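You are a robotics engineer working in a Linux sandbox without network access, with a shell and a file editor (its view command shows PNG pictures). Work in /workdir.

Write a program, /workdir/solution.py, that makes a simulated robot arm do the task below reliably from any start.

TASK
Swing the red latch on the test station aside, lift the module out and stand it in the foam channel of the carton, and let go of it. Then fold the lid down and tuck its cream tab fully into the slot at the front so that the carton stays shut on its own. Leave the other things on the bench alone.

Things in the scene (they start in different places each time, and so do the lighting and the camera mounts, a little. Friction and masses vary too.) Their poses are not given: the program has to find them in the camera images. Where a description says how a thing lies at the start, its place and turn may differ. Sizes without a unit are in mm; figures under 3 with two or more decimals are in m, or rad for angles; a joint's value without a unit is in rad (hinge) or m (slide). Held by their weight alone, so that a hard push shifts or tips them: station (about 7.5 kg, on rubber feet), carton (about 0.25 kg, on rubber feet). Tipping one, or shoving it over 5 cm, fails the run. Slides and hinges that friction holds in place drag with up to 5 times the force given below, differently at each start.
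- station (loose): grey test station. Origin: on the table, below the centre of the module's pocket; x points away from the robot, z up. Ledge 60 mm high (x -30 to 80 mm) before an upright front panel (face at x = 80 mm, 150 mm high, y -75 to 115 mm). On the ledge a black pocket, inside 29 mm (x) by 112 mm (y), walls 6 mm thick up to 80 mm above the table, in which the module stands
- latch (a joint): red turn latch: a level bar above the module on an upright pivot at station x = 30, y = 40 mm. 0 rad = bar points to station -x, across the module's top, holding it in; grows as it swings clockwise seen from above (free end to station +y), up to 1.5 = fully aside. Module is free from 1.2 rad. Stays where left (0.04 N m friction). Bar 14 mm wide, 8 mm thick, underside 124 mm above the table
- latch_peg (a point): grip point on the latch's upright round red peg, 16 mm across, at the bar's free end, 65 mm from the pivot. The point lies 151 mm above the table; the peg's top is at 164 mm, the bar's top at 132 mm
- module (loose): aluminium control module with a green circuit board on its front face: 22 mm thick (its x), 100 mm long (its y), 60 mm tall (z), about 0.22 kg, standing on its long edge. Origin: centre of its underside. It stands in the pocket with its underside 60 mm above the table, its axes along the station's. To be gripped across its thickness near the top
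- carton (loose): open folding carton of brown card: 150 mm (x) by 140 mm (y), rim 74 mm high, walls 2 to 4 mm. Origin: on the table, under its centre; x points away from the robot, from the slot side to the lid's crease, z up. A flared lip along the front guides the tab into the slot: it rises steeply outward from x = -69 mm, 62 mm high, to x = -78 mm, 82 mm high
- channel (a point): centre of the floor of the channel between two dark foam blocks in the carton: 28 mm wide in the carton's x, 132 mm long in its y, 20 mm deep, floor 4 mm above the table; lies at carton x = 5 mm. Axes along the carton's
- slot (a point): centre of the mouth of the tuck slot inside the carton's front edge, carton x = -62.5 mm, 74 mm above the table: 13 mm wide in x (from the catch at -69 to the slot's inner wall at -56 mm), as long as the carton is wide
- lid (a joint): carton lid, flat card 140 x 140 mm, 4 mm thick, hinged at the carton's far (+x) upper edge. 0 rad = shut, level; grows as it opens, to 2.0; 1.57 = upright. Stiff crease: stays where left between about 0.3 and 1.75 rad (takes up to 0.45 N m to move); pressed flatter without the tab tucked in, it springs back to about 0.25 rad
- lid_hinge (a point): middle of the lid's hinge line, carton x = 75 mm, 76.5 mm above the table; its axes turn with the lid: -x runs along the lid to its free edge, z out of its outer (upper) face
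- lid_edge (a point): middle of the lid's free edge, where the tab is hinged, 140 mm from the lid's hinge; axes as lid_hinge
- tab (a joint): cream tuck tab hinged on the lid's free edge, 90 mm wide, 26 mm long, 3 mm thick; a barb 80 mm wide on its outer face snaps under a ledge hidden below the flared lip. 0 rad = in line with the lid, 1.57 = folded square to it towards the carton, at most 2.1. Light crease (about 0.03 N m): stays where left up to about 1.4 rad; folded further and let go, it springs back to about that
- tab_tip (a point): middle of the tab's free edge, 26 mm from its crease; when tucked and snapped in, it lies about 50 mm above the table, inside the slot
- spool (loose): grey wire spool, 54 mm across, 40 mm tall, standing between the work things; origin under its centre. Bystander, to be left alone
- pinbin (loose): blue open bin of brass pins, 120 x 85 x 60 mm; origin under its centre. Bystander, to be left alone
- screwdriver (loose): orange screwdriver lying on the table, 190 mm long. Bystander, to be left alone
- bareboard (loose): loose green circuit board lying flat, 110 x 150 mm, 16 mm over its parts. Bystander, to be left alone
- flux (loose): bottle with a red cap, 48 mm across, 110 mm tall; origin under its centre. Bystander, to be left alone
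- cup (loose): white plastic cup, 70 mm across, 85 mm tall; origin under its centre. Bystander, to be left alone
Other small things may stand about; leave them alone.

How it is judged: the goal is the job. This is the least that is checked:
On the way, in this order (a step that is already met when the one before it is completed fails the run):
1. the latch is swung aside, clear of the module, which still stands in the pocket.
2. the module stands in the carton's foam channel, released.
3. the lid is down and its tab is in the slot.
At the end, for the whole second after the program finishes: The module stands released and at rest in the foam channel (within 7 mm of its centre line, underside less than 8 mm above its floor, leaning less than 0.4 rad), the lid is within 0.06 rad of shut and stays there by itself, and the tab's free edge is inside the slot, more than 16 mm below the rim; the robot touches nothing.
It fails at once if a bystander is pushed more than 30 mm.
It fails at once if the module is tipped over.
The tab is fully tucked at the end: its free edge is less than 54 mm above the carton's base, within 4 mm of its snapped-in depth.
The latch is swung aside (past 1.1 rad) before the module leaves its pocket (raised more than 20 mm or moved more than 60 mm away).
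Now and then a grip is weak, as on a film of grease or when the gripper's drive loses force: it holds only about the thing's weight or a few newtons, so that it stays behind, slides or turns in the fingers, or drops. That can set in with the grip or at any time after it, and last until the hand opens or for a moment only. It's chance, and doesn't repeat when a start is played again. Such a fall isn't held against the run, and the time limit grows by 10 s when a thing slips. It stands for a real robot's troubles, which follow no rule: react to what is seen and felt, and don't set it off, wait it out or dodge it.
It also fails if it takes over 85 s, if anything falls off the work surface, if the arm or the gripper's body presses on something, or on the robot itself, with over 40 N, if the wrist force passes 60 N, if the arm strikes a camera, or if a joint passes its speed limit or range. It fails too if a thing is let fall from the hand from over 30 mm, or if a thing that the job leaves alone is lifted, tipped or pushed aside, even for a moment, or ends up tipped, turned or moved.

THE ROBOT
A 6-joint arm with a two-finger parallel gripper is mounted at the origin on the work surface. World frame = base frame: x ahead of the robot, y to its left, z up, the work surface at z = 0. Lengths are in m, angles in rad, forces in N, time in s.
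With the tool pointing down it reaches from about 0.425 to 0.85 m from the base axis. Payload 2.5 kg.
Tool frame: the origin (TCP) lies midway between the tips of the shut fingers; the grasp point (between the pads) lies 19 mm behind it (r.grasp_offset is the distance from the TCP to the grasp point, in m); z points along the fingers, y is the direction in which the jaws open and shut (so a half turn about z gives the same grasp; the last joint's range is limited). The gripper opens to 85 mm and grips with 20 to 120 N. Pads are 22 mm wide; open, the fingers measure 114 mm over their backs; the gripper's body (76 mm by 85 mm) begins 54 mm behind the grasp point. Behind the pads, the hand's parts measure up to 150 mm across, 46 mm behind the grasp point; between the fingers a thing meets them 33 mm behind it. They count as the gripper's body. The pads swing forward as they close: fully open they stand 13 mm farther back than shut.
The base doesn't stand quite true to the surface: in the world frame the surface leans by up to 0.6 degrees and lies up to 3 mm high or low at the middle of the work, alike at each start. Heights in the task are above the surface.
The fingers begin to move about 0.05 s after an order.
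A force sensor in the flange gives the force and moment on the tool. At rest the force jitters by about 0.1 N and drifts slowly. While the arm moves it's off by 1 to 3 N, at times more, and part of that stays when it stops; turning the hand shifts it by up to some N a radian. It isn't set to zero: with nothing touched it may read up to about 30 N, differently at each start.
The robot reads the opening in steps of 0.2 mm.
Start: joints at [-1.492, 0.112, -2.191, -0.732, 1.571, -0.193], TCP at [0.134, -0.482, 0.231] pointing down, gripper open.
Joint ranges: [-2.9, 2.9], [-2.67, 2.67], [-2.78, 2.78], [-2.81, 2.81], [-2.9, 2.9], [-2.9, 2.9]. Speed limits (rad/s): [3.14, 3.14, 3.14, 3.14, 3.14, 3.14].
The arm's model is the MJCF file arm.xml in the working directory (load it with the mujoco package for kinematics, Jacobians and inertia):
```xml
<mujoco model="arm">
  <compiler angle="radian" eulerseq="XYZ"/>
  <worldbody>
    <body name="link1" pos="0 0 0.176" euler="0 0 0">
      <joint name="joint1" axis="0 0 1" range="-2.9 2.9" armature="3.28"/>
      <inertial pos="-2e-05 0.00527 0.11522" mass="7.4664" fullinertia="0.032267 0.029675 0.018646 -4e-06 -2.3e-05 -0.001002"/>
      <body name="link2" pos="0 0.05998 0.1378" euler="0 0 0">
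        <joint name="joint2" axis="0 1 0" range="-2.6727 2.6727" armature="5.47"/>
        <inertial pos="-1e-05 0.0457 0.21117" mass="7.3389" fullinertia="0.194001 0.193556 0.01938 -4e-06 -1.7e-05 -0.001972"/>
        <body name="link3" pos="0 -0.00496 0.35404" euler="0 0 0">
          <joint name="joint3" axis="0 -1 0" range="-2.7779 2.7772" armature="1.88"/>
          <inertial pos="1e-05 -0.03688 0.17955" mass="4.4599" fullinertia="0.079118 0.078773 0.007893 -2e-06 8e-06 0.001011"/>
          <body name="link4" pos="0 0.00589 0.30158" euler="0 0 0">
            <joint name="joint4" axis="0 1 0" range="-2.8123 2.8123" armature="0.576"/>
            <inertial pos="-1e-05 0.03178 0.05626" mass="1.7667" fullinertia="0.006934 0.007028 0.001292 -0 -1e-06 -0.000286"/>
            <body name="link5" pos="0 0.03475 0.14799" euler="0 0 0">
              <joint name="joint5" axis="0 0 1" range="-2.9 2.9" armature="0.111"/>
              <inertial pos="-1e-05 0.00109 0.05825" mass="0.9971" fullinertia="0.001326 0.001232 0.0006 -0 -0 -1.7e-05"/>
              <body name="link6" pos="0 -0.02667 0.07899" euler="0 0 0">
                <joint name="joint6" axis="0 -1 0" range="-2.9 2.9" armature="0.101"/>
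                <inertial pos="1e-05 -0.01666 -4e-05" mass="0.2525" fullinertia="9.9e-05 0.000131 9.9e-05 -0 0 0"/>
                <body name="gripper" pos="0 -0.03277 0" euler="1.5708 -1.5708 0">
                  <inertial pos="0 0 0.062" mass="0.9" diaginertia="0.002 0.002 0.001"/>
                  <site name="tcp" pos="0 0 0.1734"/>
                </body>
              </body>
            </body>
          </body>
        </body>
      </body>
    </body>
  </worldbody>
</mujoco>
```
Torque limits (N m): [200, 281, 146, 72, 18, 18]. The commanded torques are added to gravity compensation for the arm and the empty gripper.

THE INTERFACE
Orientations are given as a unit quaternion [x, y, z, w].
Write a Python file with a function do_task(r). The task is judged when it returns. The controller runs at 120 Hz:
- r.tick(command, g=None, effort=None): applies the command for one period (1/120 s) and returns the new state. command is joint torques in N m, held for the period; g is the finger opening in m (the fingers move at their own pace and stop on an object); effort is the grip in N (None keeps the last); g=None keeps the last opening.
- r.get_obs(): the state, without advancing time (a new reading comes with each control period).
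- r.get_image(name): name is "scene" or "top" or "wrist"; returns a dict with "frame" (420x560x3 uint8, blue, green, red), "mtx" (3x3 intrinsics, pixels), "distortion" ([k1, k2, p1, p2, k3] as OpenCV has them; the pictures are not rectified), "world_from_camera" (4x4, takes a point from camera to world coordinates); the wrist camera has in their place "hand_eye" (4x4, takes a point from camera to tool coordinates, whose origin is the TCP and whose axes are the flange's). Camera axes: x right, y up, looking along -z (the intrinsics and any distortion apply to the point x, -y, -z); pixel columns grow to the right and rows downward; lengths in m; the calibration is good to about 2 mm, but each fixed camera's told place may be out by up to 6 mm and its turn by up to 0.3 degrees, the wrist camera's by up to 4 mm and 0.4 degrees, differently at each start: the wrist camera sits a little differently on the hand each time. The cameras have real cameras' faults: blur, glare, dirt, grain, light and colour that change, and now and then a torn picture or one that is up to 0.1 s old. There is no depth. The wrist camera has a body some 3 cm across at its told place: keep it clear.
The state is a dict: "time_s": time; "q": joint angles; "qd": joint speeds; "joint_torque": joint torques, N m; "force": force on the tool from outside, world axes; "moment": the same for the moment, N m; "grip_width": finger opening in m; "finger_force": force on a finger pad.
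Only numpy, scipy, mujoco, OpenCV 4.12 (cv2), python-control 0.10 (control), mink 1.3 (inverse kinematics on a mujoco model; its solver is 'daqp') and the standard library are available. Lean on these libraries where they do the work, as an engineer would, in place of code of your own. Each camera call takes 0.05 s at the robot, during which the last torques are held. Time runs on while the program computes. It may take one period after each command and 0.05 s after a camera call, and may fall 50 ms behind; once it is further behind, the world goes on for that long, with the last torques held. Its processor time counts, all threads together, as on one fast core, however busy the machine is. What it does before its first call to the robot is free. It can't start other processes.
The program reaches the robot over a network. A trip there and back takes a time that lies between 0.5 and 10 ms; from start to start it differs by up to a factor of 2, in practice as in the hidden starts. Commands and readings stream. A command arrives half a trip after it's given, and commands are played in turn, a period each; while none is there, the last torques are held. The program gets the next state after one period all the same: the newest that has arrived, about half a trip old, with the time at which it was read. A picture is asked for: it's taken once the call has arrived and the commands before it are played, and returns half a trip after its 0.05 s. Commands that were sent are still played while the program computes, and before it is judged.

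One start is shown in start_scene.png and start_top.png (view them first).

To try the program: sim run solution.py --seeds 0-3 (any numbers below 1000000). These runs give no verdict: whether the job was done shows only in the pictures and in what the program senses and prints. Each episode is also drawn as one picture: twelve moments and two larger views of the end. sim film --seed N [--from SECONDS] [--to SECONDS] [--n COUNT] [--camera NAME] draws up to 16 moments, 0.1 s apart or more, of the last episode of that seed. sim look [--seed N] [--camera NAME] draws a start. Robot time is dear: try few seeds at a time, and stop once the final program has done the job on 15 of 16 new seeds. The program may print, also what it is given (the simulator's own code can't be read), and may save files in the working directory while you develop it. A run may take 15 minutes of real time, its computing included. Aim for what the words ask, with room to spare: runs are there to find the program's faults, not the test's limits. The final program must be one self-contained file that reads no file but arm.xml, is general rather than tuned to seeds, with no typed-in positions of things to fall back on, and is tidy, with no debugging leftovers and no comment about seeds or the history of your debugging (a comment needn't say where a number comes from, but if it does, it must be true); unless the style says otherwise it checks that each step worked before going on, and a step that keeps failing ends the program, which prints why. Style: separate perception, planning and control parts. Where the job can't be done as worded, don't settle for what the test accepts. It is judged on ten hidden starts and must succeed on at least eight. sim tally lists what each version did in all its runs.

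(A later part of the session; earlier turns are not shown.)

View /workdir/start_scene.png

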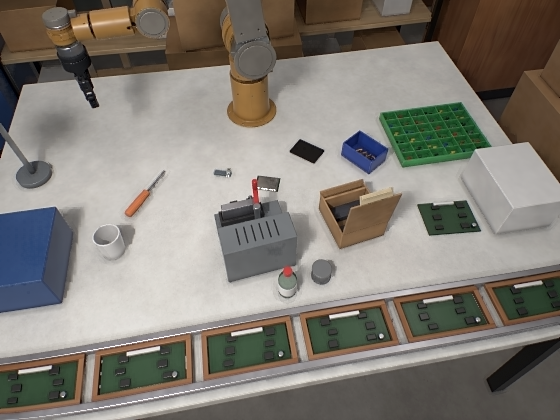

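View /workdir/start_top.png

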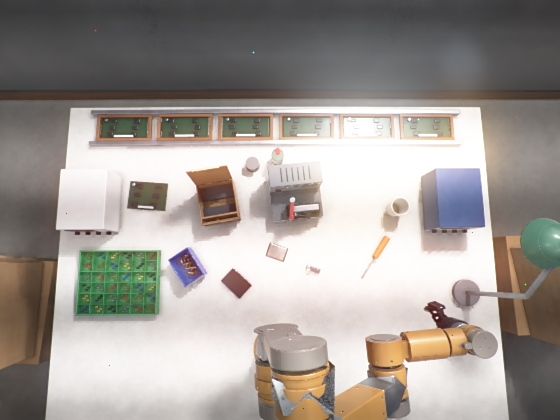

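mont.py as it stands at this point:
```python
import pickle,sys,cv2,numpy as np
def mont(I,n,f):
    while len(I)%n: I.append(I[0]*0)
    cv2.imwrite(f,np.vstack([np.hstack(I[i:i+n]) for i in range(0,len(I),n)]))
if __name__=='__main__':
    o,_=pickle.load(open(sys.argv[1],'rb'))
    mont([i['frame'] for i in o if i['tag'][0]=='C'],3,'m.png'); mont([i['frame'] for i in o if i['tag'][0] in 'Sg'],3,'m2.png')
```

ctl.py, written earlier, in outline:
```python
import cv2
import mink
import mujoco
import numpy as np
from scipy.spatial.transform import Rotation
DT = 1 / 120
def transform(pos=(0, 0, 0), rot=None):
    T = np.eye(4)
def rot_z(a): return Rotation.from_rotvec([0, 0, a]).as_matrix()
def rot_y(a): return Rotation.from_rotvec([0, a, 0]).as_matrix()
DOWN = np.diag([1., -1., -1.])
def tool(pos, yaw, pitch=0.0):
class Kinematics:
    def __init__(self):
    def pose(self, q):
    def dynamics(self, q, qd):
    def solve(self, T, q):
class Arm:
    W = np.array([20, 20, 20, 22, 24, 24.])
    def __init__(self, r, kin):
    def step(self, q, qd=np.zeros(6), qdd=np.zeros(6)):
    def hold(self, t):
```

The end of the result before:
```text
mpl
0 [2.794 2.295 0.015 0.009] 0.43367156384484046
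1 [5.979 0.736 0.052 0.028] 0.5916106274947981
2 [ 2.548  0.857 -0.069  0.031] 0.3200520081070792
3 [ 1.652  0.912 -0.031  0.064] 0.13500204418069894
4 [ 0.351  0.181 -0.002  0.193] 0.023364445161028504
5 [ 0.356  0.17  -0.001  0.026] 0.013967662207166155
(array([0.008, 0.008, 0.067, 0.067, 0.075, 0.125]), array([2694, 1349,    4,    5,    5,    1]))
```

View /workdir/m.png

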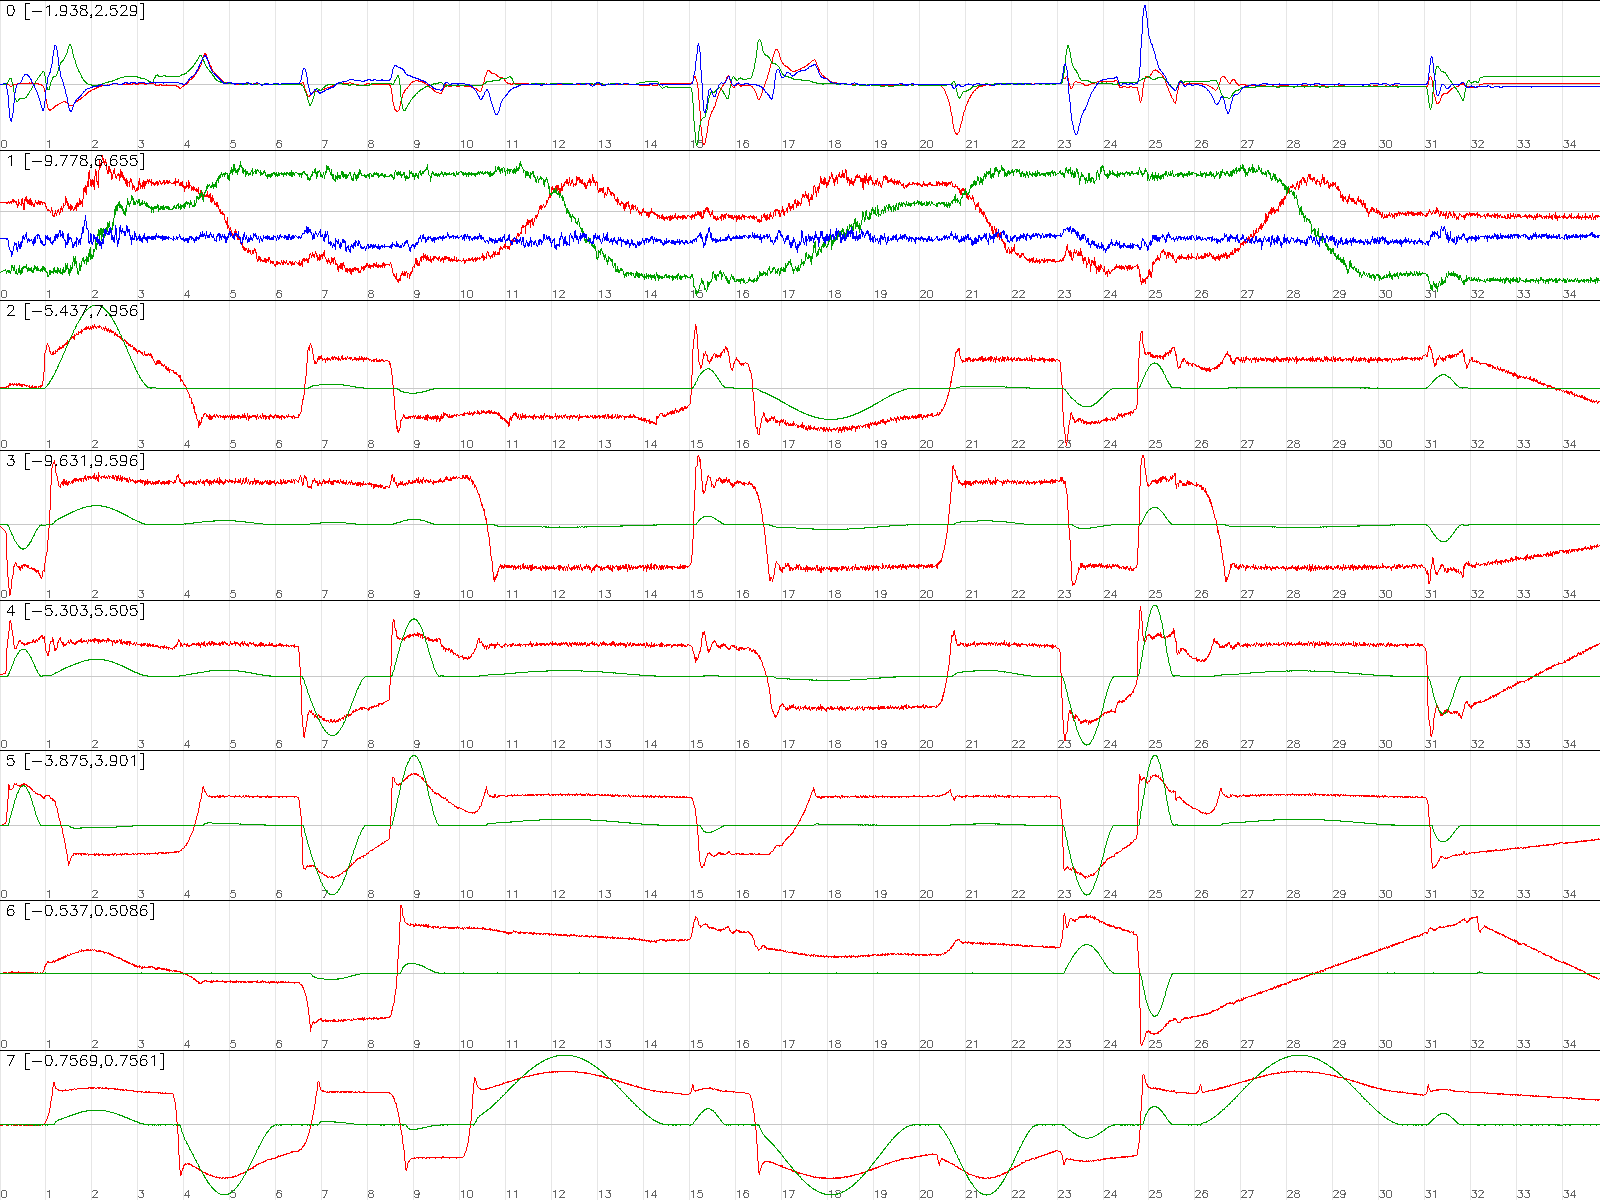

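```bash
cd /workdir; cat > z.py <<'E'
import pickle,cv2,numpy as np
from mont import mont
o,_=pickle.load(open('d/p1_1.pkl','rb'));D={i['tag']:i['frame'] for i in o}
def Z(t,x,y,w=280,h=240,s=3): return (cv2.resize(D[t][y:y+h,x:x+w]/255.,None,fx=s,fy=s,interpolation=cv2.INTER_CUBIC).clip(0,1)**.6*270).clip(0,255).astype(np.uint8)
mont([Z('C0',160,0),Z('C1',170,90),Z('C2',180,90),Z('C3',170,90)],2,'m.png')
mont([Z('S0',130,0),Z('S1',220,30),Z('S2',230,50),Z('S3',230,70)],2,'m2.png')
E
python z.py
```

View /workdir/m.png

View /workdir/m2.png

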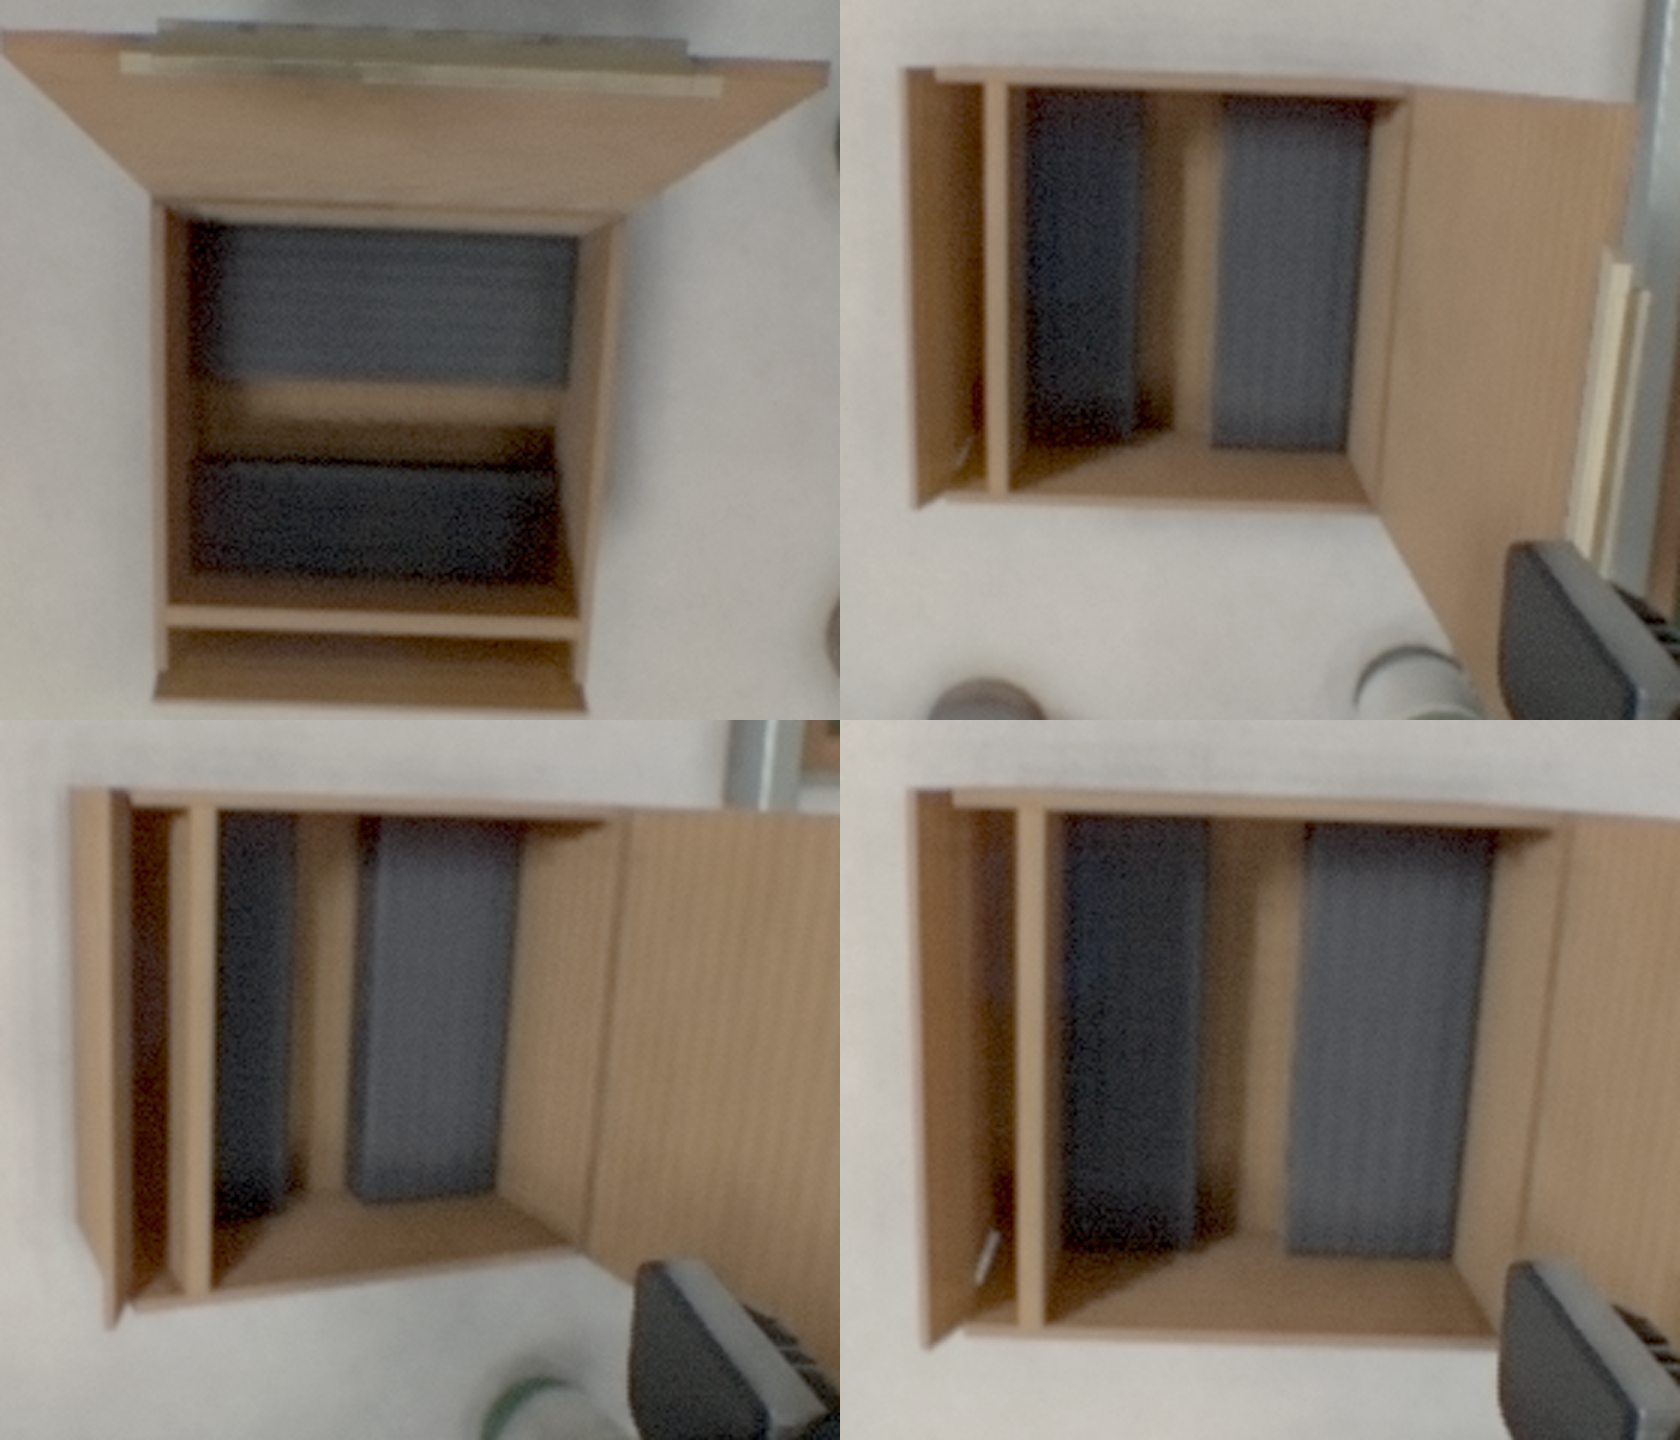

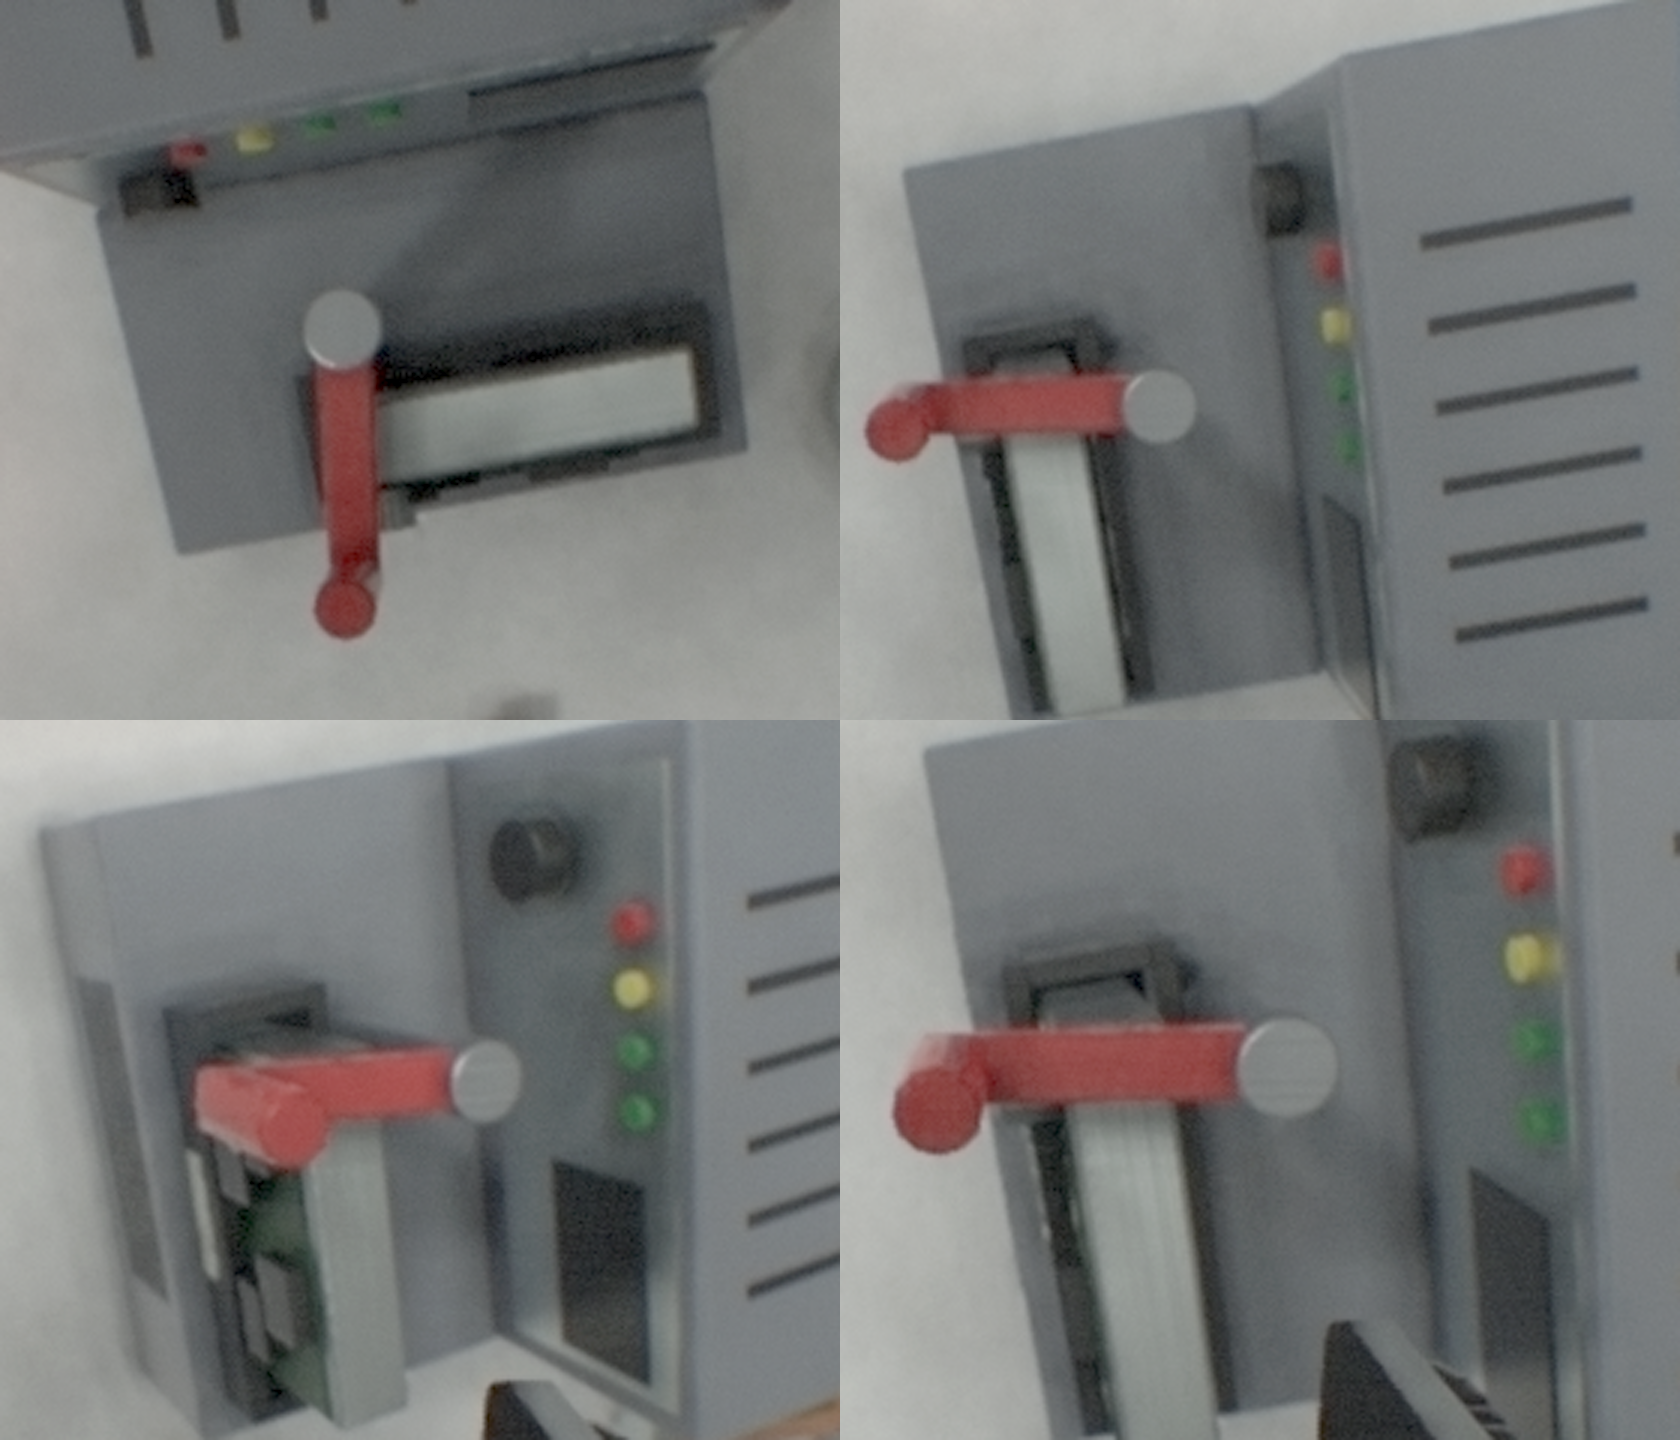

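```bash
cd /workdir; cat > per.py <<'E'
import itertools
import cv2, mujoco, numpy as np
from scipy.optimize import least_squares
from scipy.spatial.transform import Rotation
from ctl import transform

COLOURS = {"table": (150, 155, 158), "grey": (80, 78, 75), "black": (22, 22, 22), "metal": (130, 132, 125),
           "red": (35, 35, 130), "card": (38, 65, 100), "foam": (32, 28, 26), "cream": (90, 130, 145), "board": (25,35,25)}

def box(colour, x, y, z, pitch=0.0):
    lo, hi = np.array([x, y, z]).T / 1000
    return (f'<geom type="box" material="{colour}" pos="{words((lo + hi) / 2)}" '
            f'size="{words((hi - lo) / 2)}" euler="0 {pitch} 0"/>')

def post(colour, x, y, z, diameter):
    return (f'<geom type="cylinder" material="{colour}" pos="{words(np.array([x, y, np.mean(z)]) / 1000)}" '
            f'size="{diameter / 2000} {(z[1] - z[0]) / 2000}"/>')

def words(values):
    return " ".join(str(v) for v in values)

def body(name, pos, joints, *parts):
    kinds = {"x": ("slide", "1 0 0"), "y": ("slide", "0 1 0"), "z": ("slide", "0 0 1"),
             "yaw": ("hinge", "0 0 1"), "pitch": ("hinge", "0 1 0"), "roll": ("hinge", "1 0 0"),
             "swing": ("hinge", "0 0 -1"), "fold": ("hinge", "0 -1 0")}
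    xml = "".join(f'<joint name="{name}.{j}" type="{kinds[j][0]}" axis="{kinds[j][1]}"/>' for j in joints.split())
    return f'<body name="{name}" pos="{words(np.array(pos) / 1000)}">{xml}{"".join(parts)}</body>'

def scene_xml():
    station = body(
        "station", (0, 0, 0), "x y z pitch roll yaw",
        box("grey", (-30, 80), (-75, 115), (0, 60)),
        box("grey", (80, 170), (-75, 115), (0, 150)),
        *[box("black", (100, 150), (y - 2, y + 2), (150, 150.5)) for y in range(-35, 76, 22)],
        box("black", (-20.5, 20.5), (-62, 62), (60, 80)),
        body("latch", (30, 40, 0), "swing",
             box("red", (-70, 0), (-7, 7), (124, 132)),
             post("red", -65, 0, (132, 164), 16),
             post("metal", 0, 0, (132, 136), 20)),
        body("module", (0, 0, 60), "x y z yaw",
             box("metal", (-9, 11), (-50, 50), (0, 60)),
             box("board", (-11, -9), (-48, 48), (2, 58))))
    carton = body(
        "carton", (0, 0, 0), "x y z pitch roll yaw",
        box("card", (-75, 75), (-70, 70), (0, 4)),
        box("card", (-75, 75), (-70, -66), (4, 74)),
        box("card", (-75, 75), (66, 70), (4, 74)),
        box("card", (71, 75), (-66, 66), (4, 74)),
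        box("card", (-56, -52), (-66, 66), (4, 74)),
        box("card", (-75, -73), (-66, 66), (4, 62)),
        box("card", (-75.5, -73.5), (-70, 70), (60.5, 82.5), -0.42),
        box("foam", (-52, -9), (-66, 66), (4, 24)),
        box("foam", (19, 71), (-66, 66), (4, 24)),
        body("lid", (75, 0, 76.5), "pitch",
             box("card", (-140, 0), (-70, 70), (-2, 2)),
             body("tab", (-140, 0, 0), "fold",
                  box("cream", (-26, 0), (-45, 45), (-1.5, 1.5)),
                  box("cream", (-20, -14), (-40, 40), (1.5, 4.5)))))
    materials = "".join(f'<material name="{name}"/>' for name in COLOURS)
    return (f'<mujoco><compiler angle="radian"/><asset>{materials}</asset>'
            f'<worldbody>{station}{carton}</worldbody></mujoco>')

class View:
    def __init__(self, frame, mtx, distortion, mount, hand=None):
        self.mtx, self.mount, self.hand = mtx, mount, hand
        image = cv2.undistort(frame.astype(np.float32), mtx, distortion)
        self.image=image
        level = np.percentile(image.reshape(-1, 3)[::17], 75, axis=0)
        self.colour = image * (np.array(COLOURS["table"]) / level).astype(np.float32)
        smooth = cv2.GaussianBlur(self.colour, (0, 0), 0.8)
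        self.gx = cv2.Sobel(smooth, cv2.CV_32F, 1, 0, scale=1 / 8)
        self.gy = cv2.Sobel(smooth, cv2.CV_32F, 0, 1, scale=1 / 8)
    def clear(self, uv):
        u, v = uv[..., 0], uv[..., 1]
        ok = (u > 8) & (u < 552) & (v > 8) & (v < 412)
        if self.hand is not None:
            ok &= (v < 255) | ((np.abs(u - 280) < 90) & (v < 360))
        return ok
    def response(self, uv, normal, contrast):
        """uv (N,K,2)"""
        uv = uv.astype(np.float32)
        gx, gy = (np.einsum("nkc,nc->nk", cv2.remap(g, uv, None, cv2.INTER_LINEAR), contrast) for g in (self.gx, self.gy))
        return gx * normal[:, :1] + gy * normal[:, 1:], gx * normal[:, 1:] - gy * normal[:, :1]

EYE = ["eye.x", "eye.y", "eye.z", "eye.rx", "eye.ry", "eye.rz"]

class World:
    def __init__(self):
        m = self.model = mujoco.MjModel.from_xml_string(scene_xml())
        self.data = mujoco.MjData(m)
        self.names = [m.joint(j).name for j in range(m.njnt)] + EYE
        self.state = np.zeros(len(self.names))
        colours = np.array(list(COLOURS.values()), float)
        self.colour = colours[np.r_[m.geom_matid, 0]]
        rows = [(g, *p, *t) for g in range(m.ngeom) for p, t in self.outline(g)]
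        rows = np.array(rows)
        self.geom, self.point, self.tangent = rows[:, 0].astype(int), rows[:, 1:4], rows[:, 4:]
        self.owner = np.array([m.body(m.geom_bodyid[g]).name for g in self.geom])
    def __getitem__(self, name): return self.state[self.names.index(name)]
    def __setitem__(self, name, v): self.state[self.names.index(name)] = v
    def outline(self, g):
        size = self.model.geom_size[g]
        if self.model.geom_type[g] == mujoco.mjtGeom.mjGEOM_CYLINDER:
            for a in np.linspace(0, 2 * np.pi, 20, endpoint=False):
                yield (size[0] * np.cos(a), size[0] * np.sin(a), size[1]), (-np.sin(a), np.cos(a), 0)
            return
        for axis in range(3):
            count = int(size[axis] / 0.003)
            for signs in itertools.product((-1, 1), repeat=2):
                for k in range(count):
                    yield size * np.insert(np.array(signs, float), axis, (2 * k + 1) / count - 1), np.eye(3)[axis]
    def update(self):
        self.data.qpos[:] = self.state[:-6]
        mujoco.mj_kinematics(self.model, self.data)
    def frame(self, name):
        self.update()
        b = self.data.body(name)
        return transform(b.xpos, b.xmat.reshape(3, 3))
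    def camera(self, view):
        if view.hand is None: return view.mount
        return view.hand @ view.mount @ transform(self.state[-6:-3], cv2.Rodrigues(self.state[-3:])[0])
    def points(self, index, along=0.0):
        g = self.geom[index]
        local = self.point[index] + along * self.tangent[index]
        return self.data.geom_xpos[g] + np.einsum("nij,nj->ni", self.data.geom_xmat[g].reshape(-1, 3, 3), local)
    def project(self, view, points):
        T = self.camera(view)
        p = (points - T[:3, 3]) @ T[:3, :3] * (1, -1, -1)
        return p[..., :2] / np.maximum(p[..., 2:], 1e-3) * np.diag(view.mtx)[:2] + view.mtx[:2, 2]
    def rays(self, view, uv):
        T = self.camera(view)
        d = np.c_[(uv - view.mtx[:2, 2]) / np.diag(view.mtx)[:2], np.ones(len(uv))] * (1, -1, -1) @ T[:3, :3].T
        return T[:3, 3].copy(), d / np.linalg.norm(d, axis=1, keepdims=True)
    def cast(self, view, uv):
        origin, d = self.rays(view, uv)
        geom, dist = np.zeros(len(d), np.int32), np.zeros(len(d))
        mujoco.mj_multiRay(self.model, self.data, origin, d.ravel(), None, 1, -1, geom, dist, None, len(d), 5.0)
        return geom, dist
    def edges(self, view, bodies):
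        self.update()
        index = np.flatnonzero(np.isin(self.owner, bodies))
        index = index[view.clear(self.project(view, self.points(index)))]
        p = self.points(index)
        uv = self.project(view, p)
        t = self.project(view, self.points(index, 0.001)) - uv
        normal = t[:, ::-1] * (1, -1) / np.linalg.norm(t, axis=1, keepdims=True)
        depth = np.linalg.norm(p - self.camera(view)[:3, 3], axis=1)
        step = normal * (0.0002 * view.mtx[0, 0] / depth)[:, None]
        (ga, da), (gb, db) = self.cast(view, uv + step), self.cast(view, uv - step)
        own = self.geom[index]
        seen = ((ga == own) & (np.abs(da - depth) < 0.004)) | ((gb == own) & (np.abs(db - depth) < 0.004))
        contrast = self.colour[ga] - self.colour[gb]
        keep = seen & (np.linalg.norm(contrast, axis=1) > 30)
        contrast = contrast[keep]
        contrast -= 0.6 * contrast.mean(axis=1, keepdims=True)
        return index[keep], uv[keep], normal[keep], contrast / np.linalg.norm(contrast, axis=1, keepdims=True)
    def match(self, view, bodies, radius):
        index, uv, normal, contrast = self.edges(view, bodies)
        if not len(index): return index, uv, normal, np.zeros(0)
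        s = np.arange(-radius, radius + 0.1, 0.5)
        across, along = view.response(uv[:, None] + normal[:, None] * s[:, None], normal, contrast)
        peak = (across[:, 1:-1] >= across[:, :-2]) & (across[:, 1:-1] > across[:, 2:]) & (across > 1.5 * np.abs(along))[:, 1:-1]
        merit = np.where(peak, np.minimum(across[:, 1:-1], 12) * (1 - 0.6 * np.abs(s[1:-1]) / radius), 0)
        k, n = merit.argmax(axis=1) + 1, np.arange(len(index))
        a, b, c = across[n, k - 1], across[n, k], across[n, k + 1]
        shift = s[k] + 0.25 * (a - c) / np.minimum(a - 2 * b + c, -1e-6)
        weight = np.where(merit.max(axis=1) > 1.0, np.clip(b / 8, 0, 1), 0)
        return index, uv + normal * np.where(weight>0,shift,0)[:, None], normal, weight
    def fit(self, views, bodies, spread, radii=(8, 5, 3, 3)):
        free = [self.names.index(n) for n in spread]
        sigma, prior = np.array(list(spread.values())), self.state[free].copy()
        def misses(x, found):
            self.state[free] = prior + x * sigma
            self.update()
            return np.concatenate([((self.project(v, self.points(i)) - uv) * n).sum(axis=1) for v, (i, uv, n, _) in zip(views, found)])
        x = np.zeros(len(free))
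        for radius in radii:
            found = [self.match(v, bodies, radius) for v in views]
            weight = np.concatenate([f[3] for f in found])
            scale = radius / 3
            for _ in range(2):
                w = np.sqrt(weight / (1 + (misses(x, found) / scale) ** 2)) / 2
                x = least_squares(lambda x: np.r_[w * misses(x, found), x], x, method="lm", max_nfev=2, diff_step=None).x
            miss = misses(x, found)
        self.found=found; self.miss=miss
        return np.mean((np.abs(miss) < 1.5) & (weight > 0))
E
cat > viz.py <<'E'
import pickle,cv2,numpy as np
from mont import mont
def draw(w,v,bodies,s=2,crop=None):
    im=(cv2.resize(v.image/255,None,fx=s,fy=s,interpolation=cv2.INTER_CUBIC).clip(0,1)**.65*270).clip(0,255).astype(np.uint8)
    i,uv,n,wt=w.match(v,bodies,3); p=w.project(v,w.points(i))
    for a,b,c in zip(p,uv,wt):
        a=((a+.5)*s-.5);b=((b+.5)*s-.5)
        col=(0,255,0) if c>0 and np.linalg.norm(a-b)<1.5*s else (0,0,255)
        cv2.circle(im,tuple(np.int32(a*16)),18,col,-1,cv2.LINE_AA,4)
    if crop: im=im[crop[1]*s:crop[3]*s,crop[0]*s:crop[2]*s]
    return im
E
cat > f1.py <<'E'
from per import *; from viz import *; import time
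o,_=pickle.load(open('d/p1_1.pkl','rb'))
V={i['tag']:View(i['frame'],i['mtx'],i['distortion'],i['hand_eye'],i['T']) for i in o if i['name']=='wrist'}
w=World()
for k,v in {'carton.x':.615,'carton.y':.187,'carton.yaw':-.03,'lid.pitch':1.75,'tab.fold':.3,'station.x':.565,'station.y':-.272,'station.yaw':.17,'latch.swing':.15}.items(): w[k]=v
C=[V[f'C{i}'] for i in range(6)];S=[V[f'S{i}'] for i in range(6)]
CB=['carton','lid','tab'];SB=['station','latch','module']
t=time.time()
print(w.fit(C,CB,{'carton.x':.02,'carton.y':.02,'carton.yaw':.1,'lid.pitch':.1},(20,14,10,6)))
print(w.fit(S,SB,{'station.x':.02,'station.y':.02,'station.yaw':.1,'latch.swing':.1},(20,14,10,6)))
sp={f'{b}.{j}':s for b in('carton','station') for j,s in dict(x=.01,y=.01,z=.004,pitch=.007,roll=.007,yaw=.05).items()}
sp.update({'lid.pitch':.1,'tab.fold':.3,'latch.swing':.1,'module.x':.003,'module.y':.004,'module.yaw':.03});sp.update({e:.003 if i<3 else .005 for i,e in enumerate(EYE)})
print(w.fit(C+S,CB+SB,sp,(6,4,3,3)),time.time()-t)
print({n:round(float(w[n]),4) for n in w.names})
mont([draw(w,v,CB,2,(140,0,560,300)) for v in C],2,'m.png');mont([draw(w,v,SB,2,(100,0,520,300)) for v in S[:5]],2,'m2.png')
E
python f1.py
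```

```text
0.5745614035087719
0.19099378881987578
0.4233884029802397 0.5992286205291748
{'station.x': 0.5711, 'station.y': -0.2772, 'station.z': -0.002, 'station.pitch': -0.0032, 'station.roll': 0.0024, 'station.yaw': 0.1862, 'latch.swing': 0.2259, 'module.x': -0.002, 'module.y': 0.0011, 'module.z': 0.0, 'module.yaw': -0.0103, 'carton.x': 0.6137, 'carton.y': 0.183, 'carton.z': -0.0003, 'carton.pitch': 0.0027, 'carton.roll': 0.0025, 'carton.yaw': -0.0296, 'lid.pitch': 1.6884, 'tab.fold': 0.2662, 'eye.x': -0.0017, 'eye.y': 0.0008, 'eye.z': 0.0002, 'eye.rx': 0.0001, 'eye.ry': -0.0109, 'eye.rz': 0.0029}
```

View /workdir/m.png

View /workdir/m2.png

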